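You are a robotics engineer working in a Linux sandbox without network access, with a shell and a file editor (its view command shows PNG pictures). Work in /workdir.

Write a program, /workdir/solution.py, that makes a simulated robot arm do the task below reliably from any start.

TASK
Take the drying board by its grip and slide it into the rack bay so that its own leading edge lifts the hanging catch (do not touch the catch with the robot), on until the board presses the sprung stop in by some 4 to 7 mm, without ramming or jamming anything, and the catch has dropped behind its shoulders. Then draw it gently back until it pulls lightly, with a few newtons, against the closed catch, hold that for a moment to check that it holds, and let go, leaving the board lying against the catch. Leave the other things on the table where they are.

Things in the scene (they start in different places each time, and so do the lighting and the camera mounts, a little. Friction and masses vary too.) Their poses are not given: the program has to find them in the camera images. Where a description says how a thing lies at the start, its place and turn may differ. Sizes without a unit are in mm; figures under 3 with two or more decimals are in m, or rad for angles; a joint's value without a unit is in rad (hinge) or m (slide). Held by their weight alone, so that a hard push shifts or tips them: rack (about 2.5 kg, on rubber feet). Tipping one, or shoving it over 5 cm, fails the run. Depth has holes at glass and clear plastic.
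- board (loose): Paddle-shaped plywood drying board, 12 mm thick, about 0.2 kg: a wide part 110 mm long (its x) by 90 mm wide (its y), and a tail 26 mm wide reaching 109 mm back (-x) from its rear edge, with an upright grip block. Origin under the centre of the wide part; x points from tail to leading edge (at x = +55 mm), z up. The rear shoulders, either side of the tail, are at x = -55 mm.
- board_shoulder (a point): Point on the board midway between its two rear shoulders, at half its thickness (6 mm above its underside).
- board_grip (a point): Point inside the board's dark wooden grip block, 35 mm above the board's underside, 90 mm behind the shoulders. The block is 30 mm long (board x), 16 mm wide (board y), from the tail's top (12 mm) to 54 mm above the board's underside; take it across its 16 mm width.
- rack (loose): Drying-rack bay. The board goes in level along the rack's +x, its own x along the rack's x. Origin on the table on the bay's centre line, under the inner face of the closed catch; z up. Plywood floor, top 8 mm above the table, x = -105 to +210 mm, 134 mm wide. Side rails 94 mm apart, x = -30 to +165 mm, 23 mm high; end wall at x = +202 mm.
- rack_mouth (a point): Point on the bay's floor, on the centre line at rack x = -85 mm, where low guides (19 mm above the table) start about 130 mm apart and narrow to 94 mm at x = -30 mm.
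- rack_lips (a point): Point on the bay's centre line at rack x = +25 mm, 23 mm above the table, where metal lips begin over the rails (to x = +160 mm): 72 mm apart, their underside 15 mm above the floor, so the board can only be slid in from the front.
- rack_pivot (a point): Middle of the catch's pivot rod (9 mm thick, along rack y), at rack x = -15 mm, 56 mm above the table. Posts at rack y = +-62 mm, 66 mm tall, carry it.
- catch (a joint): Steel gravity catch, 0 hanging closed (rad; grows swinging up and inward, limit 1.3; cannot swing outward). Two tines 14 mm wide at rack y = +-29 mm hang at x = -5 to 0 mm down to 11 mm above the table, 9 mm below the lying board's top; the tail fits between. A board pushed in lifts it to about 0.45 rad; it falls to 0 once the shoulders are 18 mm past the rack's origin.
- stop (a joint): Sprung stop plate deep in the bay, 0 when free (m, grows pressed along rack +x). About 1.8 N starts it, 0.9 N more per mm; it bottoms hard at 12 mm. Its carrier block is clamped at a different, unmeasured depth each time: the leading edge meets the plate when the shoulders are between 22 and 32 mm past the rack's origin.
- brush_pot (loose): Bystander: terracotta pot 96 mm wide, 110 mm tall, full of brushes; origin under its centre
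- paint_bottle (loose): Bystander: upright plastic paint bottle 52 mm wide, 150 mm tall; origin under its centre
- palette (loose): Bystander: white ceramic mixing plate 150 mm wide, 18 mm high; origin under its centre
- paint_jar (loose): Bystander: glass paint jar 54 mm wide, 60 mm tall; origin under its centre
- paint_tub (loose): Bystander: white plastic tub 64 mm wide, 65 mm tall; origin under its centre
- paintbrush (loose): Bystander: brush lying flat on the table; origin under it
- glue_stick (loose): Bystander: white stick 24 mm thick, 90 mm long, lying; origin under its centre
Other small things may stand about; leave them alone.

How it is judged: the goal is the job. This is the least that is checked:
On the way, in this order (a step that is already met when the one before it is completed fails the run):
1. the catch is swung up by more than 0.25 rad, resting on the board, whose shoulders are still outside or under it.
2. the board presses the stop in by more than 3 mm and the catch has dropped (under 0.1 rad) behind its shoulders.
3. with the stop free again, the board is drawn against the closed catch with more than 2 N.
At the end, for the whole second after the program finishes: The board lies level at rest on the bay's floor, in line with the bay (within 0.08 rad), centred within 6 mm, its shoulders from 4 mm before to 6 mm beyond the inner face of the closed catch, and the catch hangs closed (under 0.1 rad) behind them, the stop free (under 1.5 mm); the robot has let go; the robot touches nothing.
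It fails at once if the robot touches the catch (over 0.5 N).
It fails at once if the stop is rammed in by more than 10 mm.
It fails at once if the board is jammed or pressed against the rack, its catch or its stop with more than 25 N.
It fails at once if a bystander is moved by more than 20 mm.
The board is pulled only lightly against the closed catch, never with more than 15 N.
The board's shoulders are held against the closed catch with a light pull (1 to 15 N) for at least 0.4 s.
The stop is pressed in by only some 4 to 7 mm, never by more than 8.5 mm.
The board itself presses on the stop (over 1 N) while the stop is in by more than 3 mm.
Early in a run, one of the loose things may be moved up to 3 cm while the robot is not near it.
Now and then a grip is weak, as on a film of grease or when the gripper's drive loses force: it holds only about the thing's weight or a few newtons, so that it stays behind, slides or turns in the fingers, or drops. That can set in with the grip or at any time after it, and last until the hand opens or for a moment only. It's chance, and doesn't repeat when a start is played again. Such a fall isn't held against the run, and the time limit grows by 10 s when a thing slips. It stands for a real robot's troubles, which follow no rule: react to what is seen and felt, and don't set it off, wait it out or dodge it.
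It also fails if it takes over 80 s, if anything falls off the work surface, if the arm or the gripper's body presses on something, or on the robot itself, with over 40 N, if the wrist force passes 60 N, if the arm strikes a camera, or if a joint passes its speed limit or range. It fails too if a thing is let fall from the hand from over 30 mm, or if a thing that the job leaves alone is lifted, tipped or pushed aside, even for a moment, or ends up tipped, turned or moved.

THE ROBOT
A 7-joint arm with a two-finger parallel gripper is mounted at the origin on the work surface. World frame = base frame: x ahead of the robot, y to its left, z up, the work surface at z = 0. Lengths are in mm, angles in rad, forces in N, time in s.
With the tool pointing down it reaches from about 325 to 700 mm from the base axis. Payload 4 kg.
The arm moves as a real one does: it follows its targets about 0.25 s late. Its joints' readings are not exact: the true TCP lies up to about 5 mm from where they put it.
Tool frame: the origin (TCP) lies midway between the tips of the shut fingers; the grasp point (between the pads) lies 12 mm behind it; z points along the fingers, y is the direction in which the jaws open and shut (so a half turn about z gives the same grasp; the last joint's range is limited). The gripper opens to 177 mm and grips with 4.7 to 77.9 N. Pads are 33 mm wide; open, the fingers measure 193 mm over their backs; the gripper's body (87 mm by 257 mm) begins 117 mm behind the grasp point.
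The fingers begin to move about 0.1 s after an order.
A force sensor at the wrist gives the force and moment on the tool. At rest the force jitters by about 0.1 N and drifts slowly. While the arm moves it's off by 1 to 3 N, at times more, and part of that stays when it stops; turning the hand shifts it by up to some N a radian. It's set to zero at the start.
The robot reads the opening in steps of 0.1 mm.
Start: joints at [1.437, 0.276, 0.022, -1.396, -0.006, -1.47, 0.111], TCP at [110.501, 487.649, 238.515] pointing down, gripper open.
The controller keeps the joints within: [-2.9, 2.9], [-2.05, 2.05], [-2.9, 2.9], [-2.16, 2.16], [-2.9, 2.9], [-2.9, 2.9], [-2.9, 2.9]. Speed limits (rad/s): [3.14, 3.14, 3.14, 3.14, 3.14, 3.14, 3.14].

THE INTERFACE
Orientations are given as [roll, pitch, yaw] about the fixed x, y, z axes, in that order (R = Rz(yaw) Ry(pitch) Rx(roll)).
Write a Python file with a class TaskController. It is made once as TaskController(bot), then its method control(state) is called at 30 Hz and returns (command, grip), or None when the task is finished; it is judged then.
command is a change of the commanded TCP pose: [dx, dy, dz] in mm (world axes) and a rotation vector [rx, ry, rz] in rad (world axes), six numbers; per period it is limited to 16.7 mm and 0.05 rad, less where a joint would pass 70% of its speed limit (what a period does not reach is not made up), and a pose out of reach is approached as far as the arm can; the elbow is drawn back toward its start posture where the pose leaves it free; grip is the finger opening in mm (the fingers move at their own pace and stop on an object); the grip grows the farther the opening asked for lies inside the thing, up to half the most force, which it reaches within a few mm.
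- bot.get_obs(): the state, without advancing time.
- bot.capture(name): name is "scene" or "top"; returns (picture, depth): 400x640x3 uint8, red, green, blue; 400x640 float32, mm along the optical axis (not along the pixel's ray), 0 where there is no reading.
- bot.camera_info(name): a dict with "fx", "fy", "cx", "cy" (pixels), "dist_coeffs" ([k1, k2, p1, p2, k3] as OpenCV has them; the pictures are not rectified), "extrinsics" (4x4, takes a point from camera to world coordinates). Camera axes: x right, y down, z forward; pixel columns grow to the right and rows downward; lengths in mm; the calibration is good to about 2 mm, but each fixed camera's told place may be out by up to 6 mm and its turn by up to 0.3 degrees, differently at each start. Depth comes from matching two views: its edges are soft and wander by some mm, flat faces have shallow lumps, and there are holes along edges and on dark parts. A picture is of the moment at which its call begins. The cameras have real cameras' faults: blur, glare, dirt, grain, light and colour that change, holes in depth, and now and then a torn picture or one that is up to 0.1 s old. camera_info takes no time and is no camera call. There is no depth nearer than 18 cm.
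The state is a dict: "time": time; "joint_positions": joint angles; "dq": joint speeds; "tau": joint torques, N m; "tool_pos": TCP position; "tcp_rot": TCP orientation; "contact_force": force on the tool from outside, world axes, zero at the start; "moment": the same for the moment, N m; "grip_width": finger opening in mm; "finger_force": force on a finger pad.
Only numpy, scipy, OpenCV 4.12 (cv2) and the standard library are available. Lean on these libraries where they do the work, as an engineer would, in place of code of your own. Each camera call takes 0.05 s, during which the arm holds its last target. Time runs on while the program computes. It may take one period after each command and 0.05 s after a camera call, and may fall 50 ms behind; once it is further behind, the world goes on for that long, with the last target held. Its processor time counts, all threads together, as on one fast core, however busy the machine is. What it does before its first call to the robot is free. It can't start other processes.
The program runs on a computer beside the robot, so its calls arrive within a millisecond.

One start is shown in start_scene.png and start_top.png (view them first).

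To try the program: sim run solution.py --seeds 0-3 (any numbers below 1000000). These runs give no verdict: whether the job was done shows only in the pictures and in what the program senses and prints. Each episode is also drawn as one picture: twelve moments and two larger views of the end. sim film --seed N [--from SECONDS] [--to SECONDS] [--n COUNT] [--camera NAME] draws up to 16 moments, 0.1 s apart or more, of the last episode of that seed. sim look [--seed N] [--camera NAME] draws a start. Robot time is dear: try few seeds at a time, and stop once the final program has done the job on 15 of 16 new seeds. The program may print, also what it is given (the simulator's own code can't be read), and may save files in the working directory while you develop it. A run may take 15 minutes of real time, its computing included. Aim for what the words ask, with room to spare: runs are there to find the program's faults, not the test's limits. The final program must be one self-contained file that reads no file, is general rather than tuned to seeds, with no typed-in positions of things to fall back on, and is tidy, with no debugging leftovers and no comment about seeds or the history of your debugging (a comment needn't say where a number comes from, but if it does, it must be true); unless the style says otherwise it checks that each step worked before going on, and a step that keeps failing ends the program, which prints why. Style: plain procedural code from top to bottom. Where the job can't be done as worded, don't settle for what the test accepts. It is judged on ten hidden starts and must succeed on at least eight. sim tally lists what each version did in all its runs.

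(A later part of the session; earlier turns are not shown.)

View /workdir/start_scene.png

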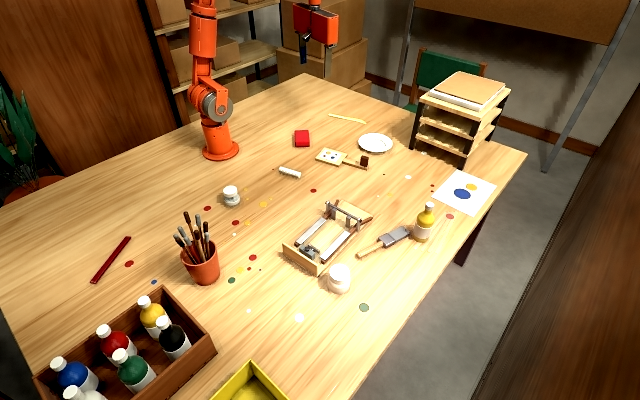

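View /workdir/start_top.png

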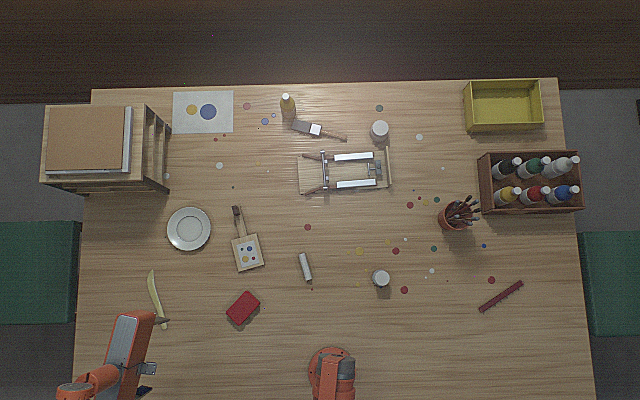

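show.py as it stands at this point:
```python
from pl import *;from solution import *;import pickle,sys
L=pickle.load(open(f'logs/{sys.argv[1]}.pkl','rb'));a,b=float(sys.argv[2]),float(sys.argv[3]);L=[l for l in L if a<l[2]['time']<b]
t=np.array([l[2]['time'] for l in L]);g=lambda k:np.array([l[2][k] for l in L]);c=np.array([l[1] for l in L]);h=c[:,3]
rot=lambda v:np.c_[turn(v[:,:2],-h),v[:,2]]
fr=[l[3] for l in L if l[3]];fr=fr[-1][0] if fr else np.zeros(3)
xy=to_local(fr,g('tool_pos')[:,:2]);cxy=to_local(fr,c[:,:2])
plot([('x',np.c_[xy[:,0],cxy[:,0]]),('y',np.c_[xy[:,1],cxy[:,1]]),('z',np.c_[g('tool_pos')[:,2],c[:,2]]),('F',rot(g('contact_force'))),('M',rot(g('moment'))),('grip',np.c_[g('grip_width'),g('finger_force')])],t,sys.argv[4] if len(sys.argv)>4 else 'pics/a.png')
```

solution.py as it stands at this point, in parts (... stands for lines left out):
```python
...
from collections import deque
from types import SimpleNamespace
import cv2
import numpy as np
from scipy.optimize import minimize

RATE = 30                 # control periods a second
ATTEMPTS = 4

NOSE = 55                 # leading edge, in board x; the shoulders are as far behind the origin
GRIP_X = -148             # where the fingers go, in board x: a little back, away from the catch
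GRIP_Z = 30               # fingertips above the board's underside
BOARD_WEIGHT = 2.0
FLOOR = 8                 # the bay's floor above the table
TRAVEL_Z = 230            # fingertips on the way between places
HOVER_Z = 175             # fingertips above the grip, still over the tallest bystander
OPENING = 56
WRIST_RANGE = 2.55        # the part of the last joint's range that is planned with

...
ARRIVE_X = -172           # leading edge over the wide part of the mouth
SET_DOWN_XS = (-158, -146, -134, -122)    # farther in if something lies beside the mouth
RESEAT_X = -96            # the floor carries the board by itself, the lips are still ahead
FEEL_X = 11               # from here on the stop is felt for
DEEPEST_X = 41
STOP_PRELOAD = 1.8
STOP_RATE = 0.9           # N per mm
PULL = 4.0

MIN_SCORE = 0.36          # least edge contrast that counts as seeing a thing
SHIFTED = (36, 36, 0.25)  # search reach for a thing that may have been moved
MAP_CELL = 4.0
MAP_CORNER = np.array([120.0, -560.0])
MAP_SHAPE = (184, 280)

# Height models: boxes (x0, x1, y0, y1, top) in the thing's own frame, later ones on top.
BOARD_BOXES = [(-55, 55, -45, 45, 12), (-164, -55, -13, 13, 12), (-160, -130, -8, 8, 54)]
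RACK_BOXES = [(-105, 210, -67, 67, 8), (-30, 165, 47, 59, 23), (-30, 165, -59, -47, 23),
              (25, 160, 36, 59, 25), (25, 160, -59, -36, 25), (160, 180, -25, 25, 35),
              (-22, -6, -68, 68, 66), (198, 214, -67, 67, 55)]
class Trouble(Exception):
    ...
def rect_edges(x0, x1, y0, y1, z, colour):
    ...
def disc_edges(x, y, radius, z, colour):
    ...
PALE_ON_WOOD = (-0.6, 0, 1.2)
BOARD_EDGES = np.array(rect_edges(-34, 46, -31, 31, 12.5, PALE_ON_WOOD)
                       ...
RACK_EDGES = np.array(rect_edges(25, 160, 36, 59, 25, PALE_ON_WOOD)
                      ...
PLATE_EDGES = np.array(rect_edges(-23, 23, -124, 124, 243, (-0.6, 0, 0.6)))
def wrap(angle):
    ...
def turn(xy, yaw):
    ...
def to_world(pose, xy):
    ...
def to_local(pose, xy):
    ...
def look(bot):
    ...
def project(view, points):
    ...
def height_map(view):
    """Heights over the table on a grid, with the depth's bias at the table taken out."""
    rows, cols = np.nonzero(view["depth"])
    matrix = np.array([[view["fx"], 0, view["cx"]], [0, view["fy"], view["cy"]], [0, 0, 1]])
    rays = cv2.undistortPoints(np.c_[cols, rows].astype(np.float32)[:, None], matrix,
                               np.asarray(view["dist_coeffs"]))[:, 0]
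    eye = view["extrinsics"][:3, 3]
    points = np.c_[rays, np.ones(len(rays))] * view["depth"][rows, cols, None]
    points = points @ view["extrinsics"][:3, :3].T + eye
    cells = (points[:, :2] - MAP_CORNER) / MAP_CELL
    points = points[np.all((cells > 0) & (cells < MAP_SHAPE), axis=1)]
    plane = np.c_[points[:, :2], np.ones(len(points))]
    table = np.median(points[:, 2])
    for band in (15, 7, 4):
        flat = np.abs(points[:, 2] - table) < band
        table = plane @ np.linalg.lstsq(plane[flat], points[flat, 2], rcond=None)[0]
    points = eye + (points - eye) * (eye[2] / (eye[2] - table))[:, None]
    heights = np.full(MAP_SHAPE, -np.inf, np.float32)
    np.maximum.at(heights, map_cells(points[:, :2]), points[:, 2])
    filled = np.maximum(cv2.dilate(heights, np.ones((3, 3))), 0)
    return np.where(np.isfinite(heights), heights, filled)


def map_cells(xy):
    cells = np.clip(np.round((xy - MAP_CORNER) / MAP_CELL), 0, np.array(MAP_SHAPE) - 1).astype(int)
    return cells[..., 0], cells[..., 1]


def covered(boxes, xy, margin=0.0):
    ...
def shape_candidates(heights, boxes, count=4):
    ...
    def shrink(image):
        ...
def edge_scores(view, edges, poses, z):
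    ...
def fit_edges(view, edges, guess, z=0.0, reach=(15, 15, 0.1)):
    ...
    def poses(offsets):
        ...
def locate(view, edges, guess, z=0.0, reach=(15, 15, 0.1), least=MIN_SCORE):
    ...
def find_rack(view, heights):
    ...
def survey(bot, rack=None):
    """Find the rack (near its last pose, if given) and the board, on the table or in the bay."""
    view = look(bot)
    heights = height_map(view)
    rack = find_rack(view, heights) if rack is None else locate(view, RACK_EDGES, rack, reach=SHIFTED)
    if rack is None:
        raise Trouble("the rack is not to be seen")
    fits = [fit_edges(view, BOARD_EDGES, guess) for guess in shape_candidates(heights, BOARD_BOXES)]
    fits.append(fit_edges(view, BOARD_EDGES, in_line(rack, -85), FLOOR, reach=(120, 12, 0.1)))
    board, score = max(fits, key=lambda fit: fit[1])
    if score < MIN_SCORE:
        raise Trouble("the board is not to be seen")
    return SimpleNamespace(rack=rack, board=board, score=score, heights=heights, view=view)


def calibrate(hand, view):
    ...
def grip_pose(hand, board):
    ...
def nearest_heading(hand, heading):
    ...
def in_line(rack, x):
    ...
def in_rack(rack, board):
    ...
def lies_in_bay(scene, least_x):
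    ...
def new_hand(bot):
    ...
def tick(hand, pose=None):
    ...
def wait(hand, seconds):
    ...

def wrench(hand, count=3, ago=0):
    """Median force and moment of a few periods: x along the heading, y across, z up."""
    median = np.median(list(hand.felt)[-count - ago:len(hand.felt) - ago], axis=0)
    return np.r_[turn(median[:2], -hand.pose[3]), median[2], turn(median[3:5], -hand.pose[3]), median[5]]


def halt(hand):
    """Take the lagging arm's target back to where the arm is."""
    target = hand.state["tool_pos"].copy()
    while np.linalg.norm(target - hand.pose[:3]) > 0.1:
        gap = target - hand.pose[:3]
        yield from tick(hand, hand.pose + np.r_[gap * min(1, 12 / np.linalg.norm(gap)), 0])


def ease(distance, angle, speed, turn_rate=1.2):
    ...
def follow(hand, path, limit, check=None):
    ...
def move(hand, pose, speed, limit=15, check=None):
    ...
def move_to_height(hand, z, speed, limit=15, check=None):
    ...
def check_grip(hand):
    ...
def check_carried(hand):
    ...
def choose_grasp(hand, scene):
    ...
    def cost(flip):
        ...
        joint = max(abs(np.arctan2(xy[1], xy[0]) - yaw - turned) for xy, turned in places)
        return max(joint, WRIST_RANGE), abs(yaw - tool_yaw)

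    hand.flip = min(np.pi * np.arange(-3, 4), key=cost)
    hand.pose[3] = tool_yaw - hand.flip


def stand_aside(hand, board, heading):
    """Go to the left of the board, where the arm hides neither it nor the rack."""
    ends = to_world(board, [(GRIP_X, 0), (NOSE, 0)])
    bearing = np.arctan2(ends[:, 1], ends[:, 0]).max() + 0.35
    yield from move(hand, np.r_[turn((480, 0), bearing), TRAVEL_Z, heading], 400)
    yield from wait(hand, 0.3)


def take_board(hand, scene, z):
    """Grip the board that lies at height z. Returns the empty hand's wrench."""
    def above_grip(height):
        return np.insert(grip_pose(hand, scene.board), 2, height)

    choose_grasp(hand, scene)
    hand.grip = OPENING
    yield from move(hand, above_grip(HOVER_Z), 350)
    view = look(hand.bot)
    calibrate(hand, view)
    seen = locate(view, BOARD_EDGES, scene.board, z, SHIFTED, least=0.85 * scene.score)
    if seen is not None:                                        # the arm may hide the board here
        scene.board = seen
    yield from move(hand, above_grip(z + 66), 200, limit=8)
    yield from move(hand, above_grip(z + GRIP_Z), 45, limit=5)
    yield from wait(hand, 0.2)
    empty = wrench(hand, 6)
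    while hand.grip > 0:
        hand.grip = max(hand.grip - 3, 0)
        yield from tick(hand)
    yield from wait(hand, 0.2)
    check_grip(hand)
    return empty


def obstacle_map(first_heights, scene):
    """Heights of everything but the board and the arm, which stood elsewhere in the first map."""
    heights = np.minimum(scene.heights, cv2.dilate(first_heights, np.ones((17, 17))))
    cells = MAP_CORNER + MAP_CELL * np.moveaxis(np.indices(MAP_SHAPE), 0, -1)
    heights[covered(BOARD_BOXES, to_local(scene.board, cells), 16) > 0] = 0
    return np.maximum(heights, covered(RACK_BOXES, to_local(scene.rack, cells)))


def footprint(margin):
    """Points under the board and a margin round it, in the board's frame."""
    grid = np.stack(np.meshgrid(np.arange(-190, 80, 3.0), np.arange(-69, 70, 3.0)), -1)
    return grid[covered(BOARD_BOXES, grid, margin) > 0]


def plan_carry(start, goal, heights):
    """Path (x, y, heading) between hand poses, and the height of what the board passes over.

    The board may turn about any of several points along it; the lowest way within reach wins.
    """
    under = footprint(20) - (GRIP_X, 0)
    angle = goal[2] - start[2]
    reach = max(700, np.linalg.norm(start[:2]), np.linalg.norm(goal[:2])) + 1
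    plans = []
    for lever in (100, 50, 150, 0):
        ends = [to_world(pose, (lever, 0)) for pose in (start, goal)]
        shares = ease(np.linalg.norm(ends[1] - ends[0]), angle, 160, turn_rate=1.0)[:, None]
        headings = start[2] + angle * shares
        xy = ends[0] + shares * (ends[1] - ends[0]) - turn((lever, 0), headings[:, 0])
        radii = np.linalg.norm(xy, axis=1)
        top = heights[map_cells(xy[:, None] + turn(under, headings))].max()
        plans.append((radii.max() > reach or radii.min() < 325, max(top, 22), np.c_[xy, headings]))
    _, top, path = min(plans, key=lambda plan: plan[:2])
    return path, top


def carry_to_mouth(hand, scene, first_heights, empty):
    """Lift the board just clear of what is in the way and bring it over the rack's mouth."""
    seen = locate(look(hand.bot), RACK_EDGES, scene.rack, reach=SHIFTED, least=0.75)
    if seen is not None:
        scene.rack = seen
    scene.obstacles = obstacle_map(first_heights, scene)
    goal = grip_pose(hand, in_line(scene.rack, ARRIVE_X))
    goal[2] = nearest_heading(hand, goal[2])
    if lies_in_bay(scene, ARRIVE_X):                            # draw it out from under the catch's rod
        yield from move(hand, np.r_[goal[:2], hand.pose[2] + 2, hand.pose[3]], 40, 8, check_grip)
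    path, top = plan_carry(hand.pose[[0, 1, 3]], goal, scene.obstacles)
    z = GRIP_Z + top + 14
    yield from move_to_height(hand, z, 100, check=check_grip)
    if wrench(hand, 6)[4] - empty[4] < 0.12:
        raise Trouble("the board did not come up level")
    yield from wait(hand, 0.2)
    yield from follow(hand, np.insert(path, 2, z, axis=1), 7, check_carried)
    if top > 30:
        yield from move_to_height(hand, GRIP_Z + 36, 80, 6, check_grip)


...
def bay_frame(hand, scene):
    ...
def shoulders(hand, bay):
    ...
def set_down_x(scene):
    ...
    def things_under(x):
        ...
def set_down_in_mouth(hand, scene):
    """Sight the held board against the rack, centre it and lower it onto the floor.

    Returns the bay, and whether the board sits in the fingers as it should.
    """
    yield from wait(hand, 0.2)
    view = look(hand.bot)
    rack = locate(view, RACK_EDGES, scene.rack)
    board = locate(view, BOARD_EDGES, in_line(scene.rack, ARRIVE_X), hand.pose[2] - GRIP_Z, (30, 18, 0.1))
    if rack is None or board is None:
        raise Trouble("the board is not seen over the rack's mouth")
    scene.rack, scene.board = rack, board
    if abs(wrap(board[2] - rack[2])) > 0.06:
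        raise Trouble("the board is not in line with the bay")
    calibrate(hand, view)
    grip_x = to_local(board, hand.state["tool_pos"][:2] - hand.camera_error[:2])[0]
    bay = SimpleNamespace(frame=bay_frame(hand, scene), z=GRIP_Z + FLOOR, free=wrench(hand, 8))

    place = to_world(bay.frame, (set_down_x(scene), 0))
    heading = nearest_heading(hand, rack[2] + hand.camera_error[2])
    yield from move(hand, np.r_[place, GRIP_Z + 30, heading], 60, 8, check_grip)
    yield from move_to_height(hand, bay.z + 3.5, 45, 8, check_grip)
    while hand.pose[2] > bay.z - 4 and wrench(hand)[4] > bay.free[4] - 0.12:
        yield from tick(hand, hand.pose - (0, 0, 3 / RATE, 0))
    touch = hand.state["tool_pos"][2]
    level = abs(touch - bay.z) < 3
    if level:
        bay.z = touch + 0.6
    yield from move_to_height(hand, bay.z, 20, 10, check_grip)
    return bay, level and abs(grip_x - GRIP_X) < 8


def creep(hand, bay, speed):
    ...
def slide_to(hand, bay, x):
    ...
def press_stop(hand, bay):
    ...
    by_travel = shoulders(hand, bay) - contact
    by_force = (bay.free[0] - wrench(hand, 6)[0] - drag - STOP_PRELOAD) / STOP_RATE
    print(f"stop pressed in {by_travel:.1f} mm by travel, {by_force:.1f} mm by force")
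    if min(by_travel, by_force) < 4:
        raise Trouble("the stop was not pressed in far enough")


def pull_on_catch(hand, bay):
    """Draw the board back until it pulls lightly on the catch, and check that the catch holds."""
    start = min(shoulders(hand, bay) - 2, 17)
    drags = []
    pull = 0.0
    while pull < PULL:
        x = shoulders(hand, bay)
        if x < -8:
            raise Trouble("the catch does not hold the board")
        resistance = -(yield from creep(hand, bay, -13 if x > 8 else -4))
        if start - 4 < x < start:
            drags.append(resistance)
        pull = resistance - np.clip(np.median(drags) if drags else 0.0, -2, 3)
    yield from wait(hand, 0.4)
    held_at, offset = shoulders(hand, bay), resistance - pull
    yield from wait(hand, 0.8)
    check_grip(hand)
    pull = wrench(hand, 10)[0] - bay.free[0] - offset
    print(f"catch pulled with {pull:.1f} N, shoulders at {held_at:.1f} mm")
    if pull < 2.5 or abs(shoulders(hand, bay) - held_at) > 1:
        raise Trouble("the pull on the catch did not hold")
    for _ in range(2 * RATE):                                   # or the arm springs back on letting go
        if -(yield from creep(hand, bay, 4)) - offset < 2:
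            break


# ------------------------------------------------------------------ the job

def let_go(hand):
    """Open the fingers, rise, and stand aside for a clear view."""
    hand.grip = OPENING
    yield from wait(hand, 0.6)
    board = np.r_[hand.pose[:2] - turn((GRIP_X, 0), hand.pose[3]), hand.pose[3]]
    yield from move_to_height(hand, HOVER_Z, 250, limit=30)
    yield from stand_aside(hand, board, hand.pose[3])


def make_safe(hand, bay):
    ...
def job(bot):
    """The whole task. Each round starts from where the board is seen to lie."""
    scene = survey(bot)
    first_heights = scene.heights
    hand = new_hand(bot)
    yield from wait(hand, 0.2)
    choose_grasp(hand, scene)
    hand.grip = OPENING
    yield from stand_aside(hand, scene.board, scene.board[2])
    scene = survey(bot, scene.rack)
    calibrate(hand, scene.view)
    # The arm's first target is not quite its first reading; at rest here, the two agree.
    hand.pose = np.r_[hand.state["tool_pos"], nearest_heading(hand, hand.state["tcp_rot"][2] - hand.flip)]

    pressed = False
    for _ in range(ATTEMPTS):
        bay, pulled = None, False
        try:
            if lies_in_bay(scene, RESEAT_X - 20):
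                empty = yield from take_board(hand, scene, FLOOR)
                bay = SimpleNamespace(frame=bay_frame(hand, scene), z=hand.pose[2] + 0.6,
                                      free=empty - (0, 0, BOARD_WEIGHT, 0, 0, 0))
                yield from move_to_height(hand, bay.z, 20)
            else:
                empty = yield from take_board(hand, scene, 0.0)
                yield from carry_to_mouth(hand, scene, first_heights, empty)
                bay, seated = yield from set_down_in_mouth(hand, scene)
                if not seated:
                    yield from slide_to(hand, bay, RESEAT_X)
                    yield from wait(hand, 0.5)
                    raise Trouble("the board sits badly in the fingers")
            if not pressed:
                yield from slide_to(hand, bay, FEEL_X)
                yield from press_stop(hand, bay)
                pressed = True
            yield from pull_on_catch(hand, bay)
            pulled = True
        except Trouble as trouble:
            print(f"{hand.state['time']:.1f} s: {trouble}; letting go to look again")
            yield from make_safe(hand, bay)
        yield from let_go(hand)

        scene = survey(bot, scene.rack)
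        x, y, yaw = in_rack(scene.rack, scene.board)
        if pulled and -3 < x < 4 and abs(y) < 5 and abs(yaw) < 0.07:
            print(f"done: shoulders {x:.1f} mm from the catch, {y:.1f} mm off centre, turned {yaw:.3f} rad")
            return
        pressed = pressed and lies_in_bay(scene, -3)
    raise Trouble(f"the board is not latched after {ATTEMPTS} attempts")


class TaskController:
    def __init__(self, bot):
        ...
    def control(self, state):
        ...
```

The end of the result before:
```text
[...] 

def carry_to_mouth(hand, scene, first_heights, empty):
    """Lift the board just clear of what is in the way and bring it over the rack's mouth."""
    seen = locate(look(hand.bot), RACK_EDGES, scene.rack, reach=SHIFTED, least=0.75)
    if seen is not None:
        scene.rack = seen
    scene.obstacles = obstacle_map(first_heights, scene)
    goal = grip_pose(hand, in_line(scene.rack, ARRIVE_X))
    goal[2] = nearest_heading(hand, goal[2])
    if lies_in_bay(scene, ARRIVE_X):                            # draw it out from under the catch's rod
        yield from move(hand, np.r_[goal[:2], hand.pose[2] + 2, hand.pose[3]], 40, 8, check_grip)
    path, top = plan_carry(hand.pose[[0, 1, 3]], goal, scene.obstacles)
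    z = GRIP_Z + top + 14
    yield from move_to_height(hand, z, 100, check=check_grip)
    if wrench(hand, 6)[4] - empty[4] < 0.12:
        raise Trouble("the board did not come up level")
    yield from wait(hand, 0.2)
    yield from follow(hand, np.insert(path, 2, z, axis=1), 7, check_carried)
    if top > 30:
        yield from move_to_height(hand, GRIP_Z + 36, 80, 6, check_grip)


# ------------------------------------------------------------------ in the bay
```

```bash
cd /workdir; python3 - <<'E'
s=open('solution.py').read()
def rep(a,b):
    global s
    assert s.count(a)==1,(s.count(a),a)
    s=s.replace(a,b)
def cut(a,b,new):
    global s
    i=s.index(a);j=s.index(b,i);s=s[:i]+new+s[j:]
rep("MAP_SHAPE = (184, 280)","MAP_SHAPE = (184, 300)\nMAP_CEILING = 300         # what is higher than this is the arm")
rep('''"""Heights over the table on a grid, with the depth's bias at the table taken out."""''','''"""Heights over the table on a grid, the depth's bias taken out; NaN where nothing is seen."""''')
rep("points = points[np.all((cells > 0) & (cells < MAP_SHAPE), axis=1)]","points = points[np.all((cells > 0) & (cells < MAP_SHAPE), axis=1) & (points[:, 2] < MAP_CEILING)]")
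cut("    heights = np.full(MAP_SHAPE","def map_cells",'''    heights = np.full(MAP_SHAPE, -1000, np.float32)
    np.maximum.at(heights, map_cells(points[:, :2]), points[:, 2])
    heights = np.where(heights > -1000, heights, cv2.dilate(heights, np.ones((3, 3))))
    return np.where(heights > -1000, heights, np.nan)


''')
rep("    heights = height_map(view)\n    rack =","    heights = np.nan_to_num(height_map(view))\n    rack =")
rep(", heights=heights, view=view)",", heights=heights)")
rep('''def halt(hand):''','''def agree_with_arm(hand):
    """With the arm at rest and free, take its reading as the commanded pose."""
    hand.pose = np.r_[hand.state["tool_pos"], nearest_heading(hand, hand.state["tcp_rot"][2] - hand.flip)]


def halt(hand):''')
cut("def take_board","def footprint",'''def find_board_again(hand, scene, z):
    """Bring the board's pose up to date, unless the arm hides it. Returns whether it was seen."""
    view = look(hand.bot)
    calibrate(hand, view)
    seen = locate(view, BOARD_EDGES, scene.board, z, SHIFTED, least=max(0.8 * scene.score, MIN_SCORE))
    if seen is not None:
        scene.board = seen
    return seen is not None


def take_board(hand, scene, z, may_have_moved):
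    """Grip the board that lies at height z. Returns the empty hand's wrench."""
    def above_grip(height):
        return np.insert(grip_pose(hand, scene.board), 2, height)

    choose_grasp(hand, scene)
    hand.grip = OPENING
    yield from move(hand, above_grip(HOVER_Z), 400)
    if may_have_moved:
        seen = find_board_again(hand, scene, z)
        yield from tick(hand)
        agree_with_arm(hand)
        if not seen:
            yield from stand_aside(hand, scene.board)
            if not find_board_again(hand, scene, z):
                raise Trouble("the board is no longer where it was")
            yield from move(hand, above_grip(HOVER_Z), 400)
    yield from move(hand, above_grip(z + 66), 200, limit=8)
    before = above_grip(z + 66)
    find_board_again(hand, scene, z)
    if np.linalg.norm(above_grip(z + 66) - before) > 8:
        yield from move(hand, above_grip(z + 66), 100, limit=8)
    yield from move(hand, above_grip(z + GRIP_Z), 45, limit=5)
    yield from wait(hand, 0.2)
    agree_with_arm(hand)
    empty = wrench(hand, 6)
    while hand.grip > 0:
        hand.grip = max(hand.grip - 3, 0)
        yield from tick(hand)
    yield from wait(hand, 0.2)
    check_grip(hand)
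    return empty


def model_map(boxes, pose, margin=0.0):
    cells = MAP_CORNER + MAP_CELL * np.moveaxis(np.indices(MAP_SHAPE), 0, -1)
    return covered(boxes, to_local(pose, cells), margin)


def bystander_map(scene):
    """Heights of the other things, widened by the 3 cm that they may yet be moved."""
    ours = model_map(BOARD_BOXES, scene.board, 16) + model_map(RACK_BOXES, scene.rack, 12) > 0
    return cv2.dilate(np.where(ours, 0, scene.heights), cv2.getStructuringElement(cv2.MORPH_ELLIPSE, (17, 17)))


def obstacle_map(view, scene, bystanders):
    """Heights of the rack and the other things: as now seen, or at worst where the arm is in the way."""
    heights = np.fmin(height_map(view), bystanders)
    heights[model_map(BOARD_BOXES, scene.board, 16) > 0] = 0
    return np.maximum(heights, model_map(RACK_BOXES, scene.rack))


''')
rep('''    angle = goal[2] - start[2]
    reach =''','''    under_body = np.stack(np.meshgrid(np.arange(-48, 49, 4.0), np.arange(-140, 141, 4.0)), -1).reshape(-1, 2)
    angle = goal[2] - start[2]
    reach =''')
rep('''        top = heights[map_cells(xy[:, None] + turn(under, headings))].max()
''','''        top = max(heights[map_cells(xy[::2, None] + turn(points, headings[::2]))].max() - clearance
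                  for points, clearance in ((under, 0), (under_body, BODY_Z)))
''')
rep("BOARD_WEIGHT = 2.0","BODY_Z = GRIP_Z + 129     # the gripper's body above the board's underside\nBOARD_WEIGHT = 2.0")
rep("def carry_to_mouth(hand, scene, first_heights, empty)","def carry_to_mouth(hand, scene, bystanders, empty)")
rep("    seen = locate(look(hand.bot), RACK_EDGES, scene.rack, reach=SHIFTED, least=0.75)","    view = look(hand.bot)\n    seen = locate(view, RACK_EDGES, scene.rack, reach=SHIFTED, least=0.6)")
rep("obstacle_map(first_heights, scene)\n","obstacle_map(view, scene, bystanders)\n")
rep("def stand_aside(hand, board, heading):","def stand_aside(hand, board):")
rep("TRAVEL_Z, heading], 400)\n    yield from wait(hand, 0.3)\n","TRAVEL_Z, hand.pose[3]], 400)\n")
rep("stand_aside(hand, board, hand.pose[3])","stand_aside(hand, board)")
cut("    first_heights = scene.heights","        bay, pulled =",'''    bystanders = bystander_map(scene)
    hand = new_hand(bot)
    yield from wait(hand, 0.2)

    pressed = False
    for attempt in range(ATTEMPTS):
''')
rep("take_board(hand, scene, FLOOR)","take_board(hand, scene, FLOOR, False)")
rep("take_board(hand, scene, 0.0)","take_board(hand, scene, 0.0, may_have_moved=attempt == 0)")
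rep("take_board(hand, scene, FLOOR, False)","take_board(hand, scene, FLOOR, may_have_moved=False)")
rep("scene, first_heights, empty)","scene, bystanders, empty)")
rep("bay.z + 3.5, 45","bay.z + 3, 45")
rep("(0, 0, 3 / RATE, 0)","(0, 0, 2.5 / RATE, 0)")
rep('''    level = abs(touch - bay.z) < 3
    if level:
        bay.z = touch + 0.6
    yield from move_to_height(hand, bay.z, 20, 10, check_grip)
''','''    level = abs(touch - bay.z) < 2.8
    if level:
        bay.z = touch + 0.6
    yield from tick(hand, np.r_[hand.pose[:2], bay.z, hand.pose[3]])
    yield from wait(hand, 0.3)
''')
cut("def pull_on_catch","# ------------------------------------------------------------------ the job",'''def pull_on_catch(hand, bay):
    """Draw the board back until it pulls lightly on the catch, and check that the catch holds."""
    free_x = min(shoulders(hand, bay) - 2, 17)                  # the stop is free by here
    drags = []
    drag = pull = 0.0
    while pull < 0.7 * PULL:
        x = shoulders(hand, bay)
        if x < -8:
            raise Trouble("the catch does not hold the board")
        resistance = -(yield from creep(hand, bay, -13 if x > 8 else -3))
        if free_x - 4 < x < free_x:
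            drags.append(resistance)
            drag = np.clip(np.median(drags), -2, 3)
        pull = resistance - drag

    pulls, places = [], []
    for _ in range(round(1.5 * RATE)):
        pull = -(yield from creep(hand, bay, np.clip(2 * (pull - PULL), -2, 8))) - drag
        pulls.append(pull)
        places.append(shoulders(hand, bay))
    pulls, places = pulls[-RATE:], places[-RATE:]
    print(f"catch pulled with {min(pulls):.1f} to {max(pulls):.1f} N, shoulders at {places[-1]:.1f} mm")
    if np.median(pulls) < 2.5 or np.ptp(places) > 1.2:
        raise Trouble("the pull on the catch did not hold")

    for _ in range(RATE):                                       # ease off, or the arm springs back when let go
        if -(yield from creep(hand, bay, 3)) - drag < 2.5:
            break


''')
open('solution.py','w').write(s)
E
python3 mk.py; sim run dbg.py --seeds 24-27
```

```text
seed 24: ran (48.44 s, 2.26 s of it while the program computed)
  peaks (forces smoothed over 0.04 s; joint_speed as a share of its limit): {'wrist_N': 7.26, 'joint_speed': 0.31}
  printed:
    stop pressed in 5.7 mm by travel, 5.6 mm by force
    catch pulled with 3.8 to 6.0 N, shoulders at 1.8 mm
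    done: shoulders 1.4 mm from the catch, -0.6 mm off centre, turned -0.005 rad
     wait@0.0 take_board@1.1 carry_to_mouth@13.9 set_down_in_mouth@19.8 slide_to@24.6 press_stop@30.7 pull_on_catch@36.5 let_go@43.2 end@46.3
    P0.62(-7.3,-1.0,-5) B0.30(-15.2,-17.6,-3) P0.80(-5.4,-0.2,-6) B0.79(-15.6,-17.7,6) P0.61(-8.0,-1.7,-4) B0.72(0.1,-0.1,6) R0.91(0.1,-0.2,3) R0.90(0.0,0.0,-0) B0.77(1.8,-0.2,-3) P0.52(4.5,7.0,-7) R0.90(0.3,-0.2,0)
    camerr [ 6.46  -5.237  0.007]
    log 4419
seed 25: ran (40.25 s, 2.42 s of it while the program computed)
  peaks (forces smoothed over 0.04 s; joint_speed as a share of its limit): {'wrist_N': 7.0, 'joint_speed': 0.59}
  printed:
    stop pressed in 5.7 mm by travel, 5.7 mm by force
    catch pulled with 3.2 to 5.8 N, shoulders at 1.0 mm
    done: shoulders 0.6 mm from the catch, -0.0 mm off centre, turned -0.008 rad
     wait@0.0 take_board@1.2 carry_to_mouth@7.8 set_down_in_mouth@13.2 slide_to@17.5 press_stop@23.2 pull_on_catch@28.1 let_go@34.5 end@37.8
    P0.72(-0.1,6.8,-3) B0.74(-0.0,-0.0,1) P0.71(0.3,7.3,-2) B0.74(0.0,0.0,0) R0.92(-18.4,-15.9,7) R0.91(0.0,0.2,-2) B0.72(-1.8,-1.3,-1) P0.56(-3.4,6.8,-7) R0.91(0.1,0.0,-1)
    camerr [6.978 3.03  0.007]
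    log 6015
seed 26: ran (41.06 s, 2.33 s of it while the program computed)
  peaks (forces smoothed over 0.04 s; joint_speed as a share of its limit): {'wrist_N': 6.93, 'joint_speed': 0.29}
  printed:
    stop pressed in 5.5 mm by travel, 5.4 mm by force
    catch pulled with 3.5 to 6.1 N, shoulders at 1.6 mm
    done: shoulders 0.5 mm from the catch, -0.8 mm off centre, turned -0.002 rad
     wait@0.0 take_board@1.2 carry_to_mouth@8.3 set_down_in_mouth@13.7 slide_to@18.4 press_stop@24.4 pull_on_catch@29.3 let_go@35.5 end@38.6
    P0.55(-5.8,0.6,-18) B0.74(-23.5,14.7,-2) P0.49(-6.6,1.3,-13) B0.78(-0.1,-0.1,4) R0.90(-0.1,0.1,-1) R0.90(0.0,0.2,-2) B0.80(1.8,2.1,-1) P0.68(2.5,-7.1,-13) R0.85(0.4,-1.0,4)
    camerr [7.053 2.532 0.013]
    log 4614
seed 27: ran (47.86 s, 2.17 s of it while the program computed)
  peaks (forces smoothed over 0.04 s; joint_speed as a share of its limit): {'wrist_N': 7.08, 'joint_speed': 0.27}
  printed:
    stop pressed in 5.9 mm by travel, 5.5 mm by force
    catch pulled with 4.6 to 5.7 N, shoulders at -0.4 mm
    done: shoulders 0.2 mm from the catch, -1.3 mm off centre, turned -0.001 rad
     wait@0.0 take_board@1.0 carry_to_mouth@14.1 set_down_in_mouth@20.6 slide_to@26.1 press_stop@31.0 pull_on_catch@35.8 let_go@42.7 end@45.8
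    P0.62(6.7,2.6,-6) B0.49(-20.2,-5.2,-11) P0.77(7.2,2.1,-9) B0.81(-20.5,-5.4,-2) P0.60(6.8,1.4,-6) B0.80(-0.1,0.1,2) R0.92(-0.0,0.0,0) R0.92(-0.0,0.0,0) B0.81(3.6,1.0,1) P0.59(-6.3,-5.5,-4) R0.88(0.5,-0.5,3)
    camerr [-5.061e+00  6.681e+00  4.000e-03]
    log 4481
seed 24 drawn, picture: /workdir/pics/film_42_24.png
seed 25 drawn, picture: /workdir/pics/film_42_25.png
seed 26 drawn, picture: /workdir/pics/film_42_26.png
seed 27 drawn, picture: /workdir/pics/film_42_27.png
4 run
```

View /workdir/pics/film_42_24.png

```bash
cd /workdir; python3 show.py 4419 12 44
```

View /workdir/pics/a.png

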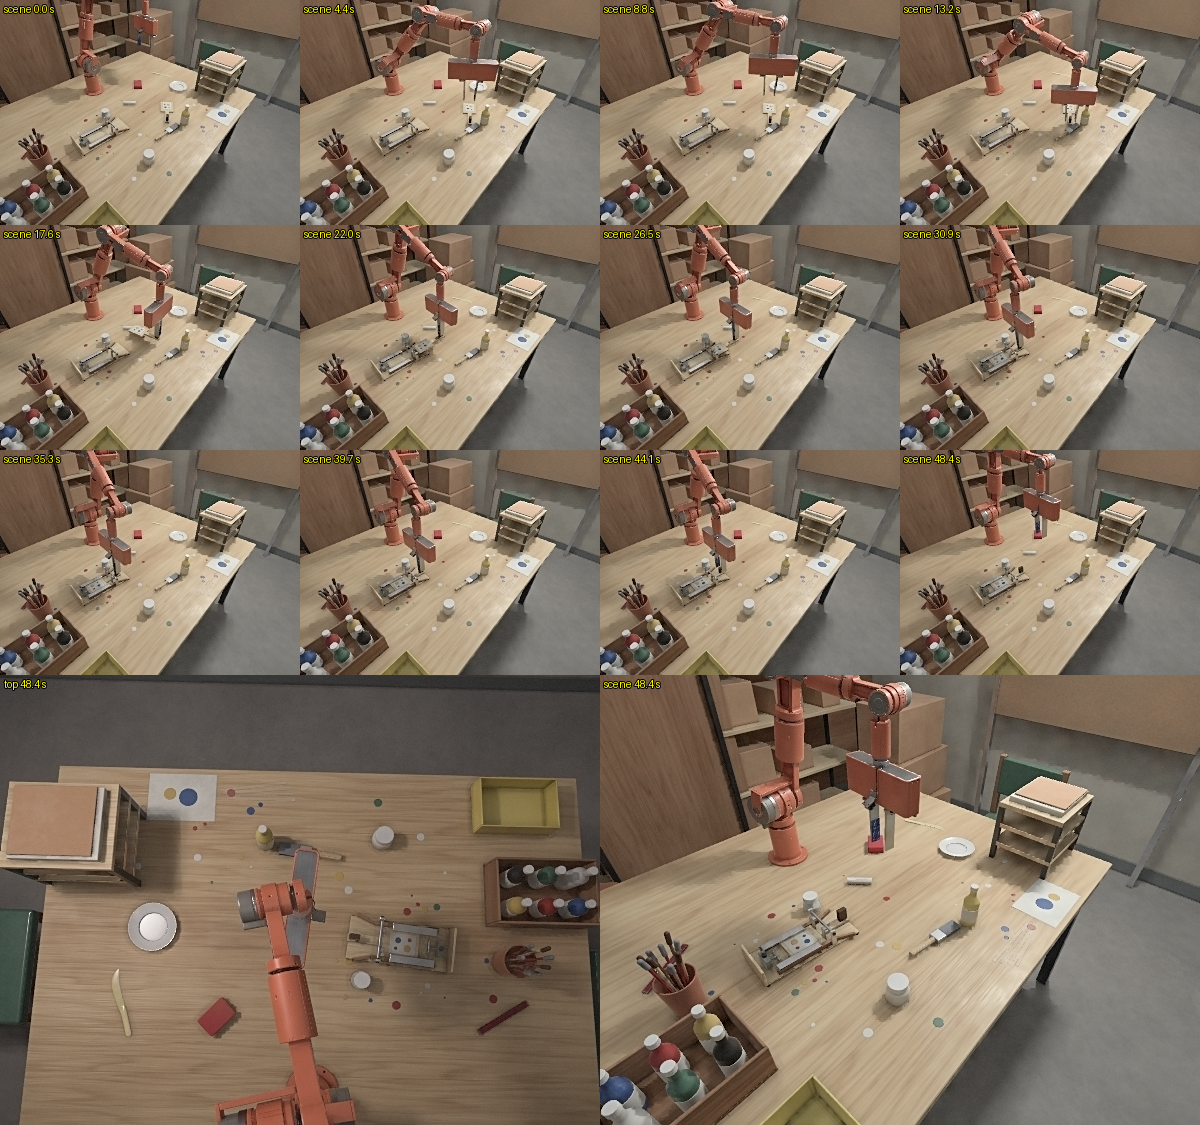

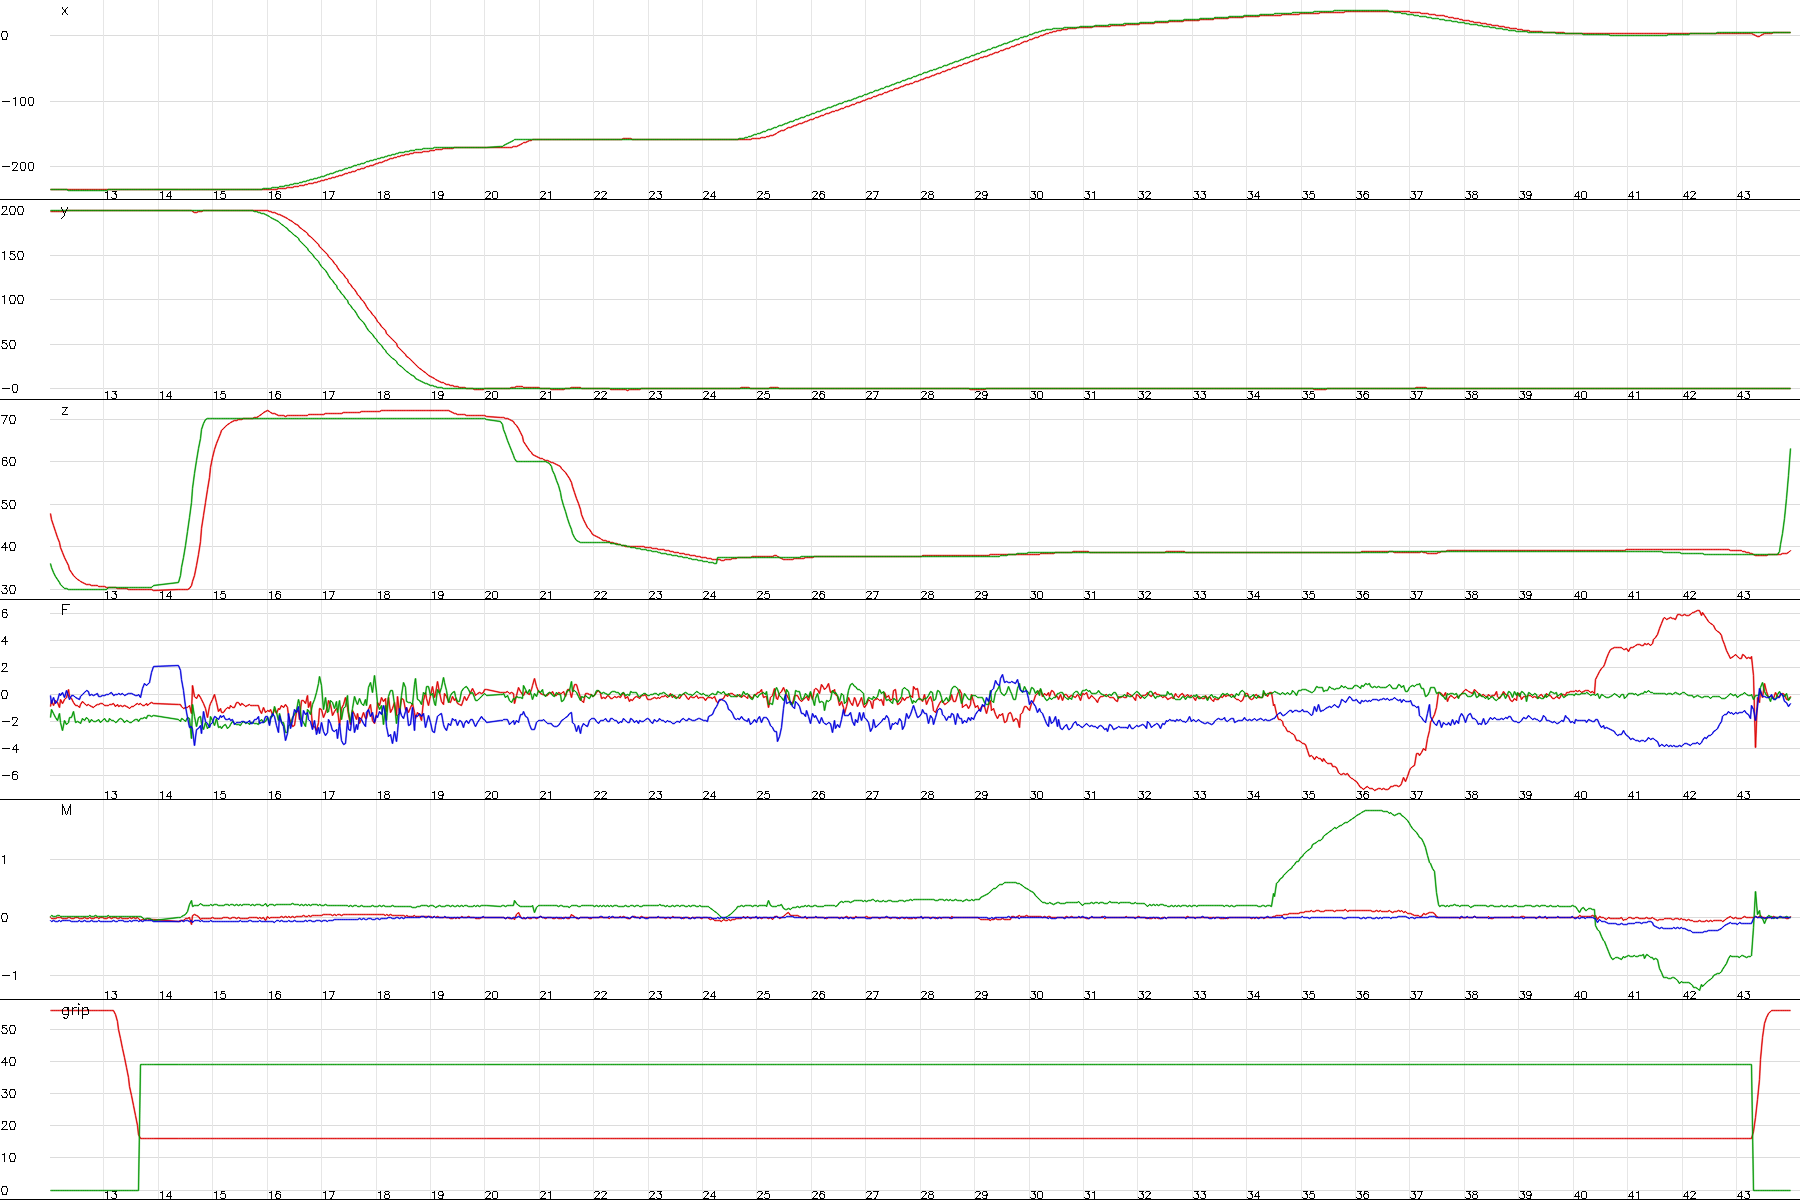

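```bash
cd /workdir; python3 - <<'E'
m=open('mk.py').read()
m=m.replace("src+='''\n\nimport","if len(sys.argv)>1: src=src.replace('[\"finger_force\"] < 10','[\"finger_force\"] < -1')\nsrc+='''\n\nimport")
open('mk.py','w').write(m)
E
python3 mk.py "('carry_to_mouth',3.2,99,15.9)"; sim run dbg.py --seeds 26
python3 mk.py "('carry_to_mouth',4.2,0.35,15.9)"; sim run dbg.py --seeds 25
python3 mk.py "('press_stop',1.0,99,16.0)"; sim run dbg.py --seeds 7
```

```text
seed 26: ran (53.97 s, 3.42 s of it while the program computed)
  peaks (forces smoothed over 0.04 s; joint_speed as a share of its limit): {'wrist_N': 7.2, 'joint_speed': 0.35}
  printed:
    FAULT 11.8417
    12.2 s: the board slipped in the fingers; letting go to look again
    stop pressed in 5.6 mm by travel, 5.5 mm by force
    catch pulled with 3.6 to 5.6 N, shoulders at 1.7 mm
    done: shoulders 0.8 mm from the catch, -0.7 mm off centre, turned -0.004 rad
     wait@0.0 take_board@1.4 carry_to_mouth@8.6 make_safe@12.2 let_go@14.6 take_board@17.8 carry_to_mouth@24.0 set_down_in_mouth@27.5 slide_to@31.4 press_stop@37.5 pull_on_catch@42.4 let_go@48.7 end@51.8
    P0.54(-5.8,0.6,-18) B0.74(-23.4,14.8,-3) P0.49(-6.5,1.5,-14) B0.77(-0.2,-0.1,7) R0.90(-0.1,0.1,-1) R0.90(-0.1,0.1,-1) P0.70(-3.5,-5.3,-12) B0.79(0.0,0.0,0) R0.90(-0.0,0.0,0) R0.90(-0.0,-0.1,1) B0.81(0.0,0.8,-6) P0.67(2.4,-6.3,-13) R0.85(0.2,-0.9,4)
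    camerr [6.335 2.361 0.013]
    log 4614
seed 26 drawn, picture: /workdir/pics/film_43_26.png
1 run
seed 25: ran (86.65 s, 5.47 s of it while the program computed)
  peaks (forces smoothed over 0.04 s; joint_speed as a share of its limit): {'wrist_N': 15.53, 'joint_speed': 0.59}
  printed:
    FAULT 12.7583
    13.7 s: the board slipped in the fingers; letting go to look again
    37.8 s: the board sits badly in the fingers; letting go to look again
    stop pressed in 7.5 mm by travel, -0.3 mm by force
    57.7 s: the stop was not pressed in far enough; letting go to look again
    stop pressed in 6.1 mm by travel, 5.8 mm by force
    catch pulled with 3.7 to 6.3 N, shoulders at 0.2 mm
    done: shoulders 0.2 mm from the catch, 0.0 mm off centre, turned -0.010 rad
     wait@0.0 take_board@1.7 carry_to_mouth@8.5 make_safe@13.7 let_go@15.8 take_board@19.2 carry_to_mouth@25.8 set_down_in_mouth@29.2 slide_to@34.8 wait@37.3 make_safe@37.8 let_go@38.0 take_board@41.3 move_to_height@47.9 slide_to@48.8 press_stop@52.8 make_safe@57.7 let_go@57.9 take_board@61.2 move_to_height@67.7 slide_to@68.6 press_stop@69.5 pull_on_catch@74.2 let_go@81.0 end@84.3
    P0.72(-0.2,6.7,-3) B0.74(-0.1,0.1,1) P0.71(0.2,7.2,-2) B0.74(0.1,0.1,-2) R0.92(-18.4,-15.8,6) R0.92(-0.0,0.1,-1) P0.56(-3.4,7.0,-7) B0.71(0.6,1.6,-4) R0.91(-0.0,0.0,0) R0.91(0.0,0.0,-1) B0.72(-0.3,3.2,-4) P0.56(-3.4,6.9,-6) R0.92(-0.0,0.0,0) P0.54(-2.7,6.9,-9) B0.60(-0.0,0.0,0) R0.90(0.0,-0.2,1) P0.45(-1.5,7.2,-5) B0.72(-0.0,0.0,0) R0.91(0.2,0.4,-2)
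    camerr [7.248e+00 1.106e+00 5.000e-03]
    log 6015
seed 25 drawn, picture: /workdir/pics/film_44_25.png
1 run
seed 7: ran (86.41 s, 5.51 s of it while the program computed)
  peaks (forces smoothed over 0.04 s; joint_speed as a share of its limit): {'wrist_N': 7.26, 'joint_speed': 0.25}
  printed:
    18.6 s: the board sits badly in the fingers; letting go to look again
    FAULT 34.6333
    39.3 s: the stop was not reached; letting go to look again
    56.8 s: the stop was not reached; letting go to look again
    stop pressed in 5.8 mm by travel, 5.5 mm by force
    catch pulled with 4.0 to 6.0 N, shoulders at 1.0 mm
    done: shoulders 1.2 mm from the catch, 0.8 mm off centre, turned -0.021 rad
     wait@0.0 take_board@1.5 carry_to_mouth@9.1 set_down_in_mouth@12.8 slide_to@15.6 wait@18.1 make_safe@18.6 let_go@18.8 take_board@22.1 move_to_height@28.7 slide_to@29.6 press_stop@33.6 make_safe@39.3 let_go@39.6 take_board@42.9 move_to_height@49.6 slide_to@50.5 press_stop@51.1 make_safe@56.8 let_go@57.0 take_board@60.4 move_to_height@67.1 slide_to@68.0 press_stop@68.6 pull_on_catch@74.0 let_go@80.9 end@84.2
    P0.57(-4.5,0.0,-3) B0.82(-0.0,-0.0,-1) P0.57(-4.4,0.3,-4) B0.82(0.0,0.0,-0) R0.95(-4.0,23.8,1) R0.95(0.0,0.0,0) B0.81(-2.0,-0.8,-14) P0.68(-4.1,2.5,-3) R0.95(0.0,0.0,0) P0.65(-3.7,2.9,-3) B0.73(0.0,0.0,0) R0.90(0.4,0.6,-4) P0.66(-2.9,2.9,-2) B0.84(0.0,-0.0,1) R0.91(0.0,0.1,-2) P0.65(-3.1,2.9,-0) B0.84(0.0,0.0,0) R0.91(-0.0,-0.0,-0)
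    camerr [2.38  3.569 0.   ]
    log 5855
seed 7 drawn, picture: /workdir/pics/film_45_7.png
1 run
```

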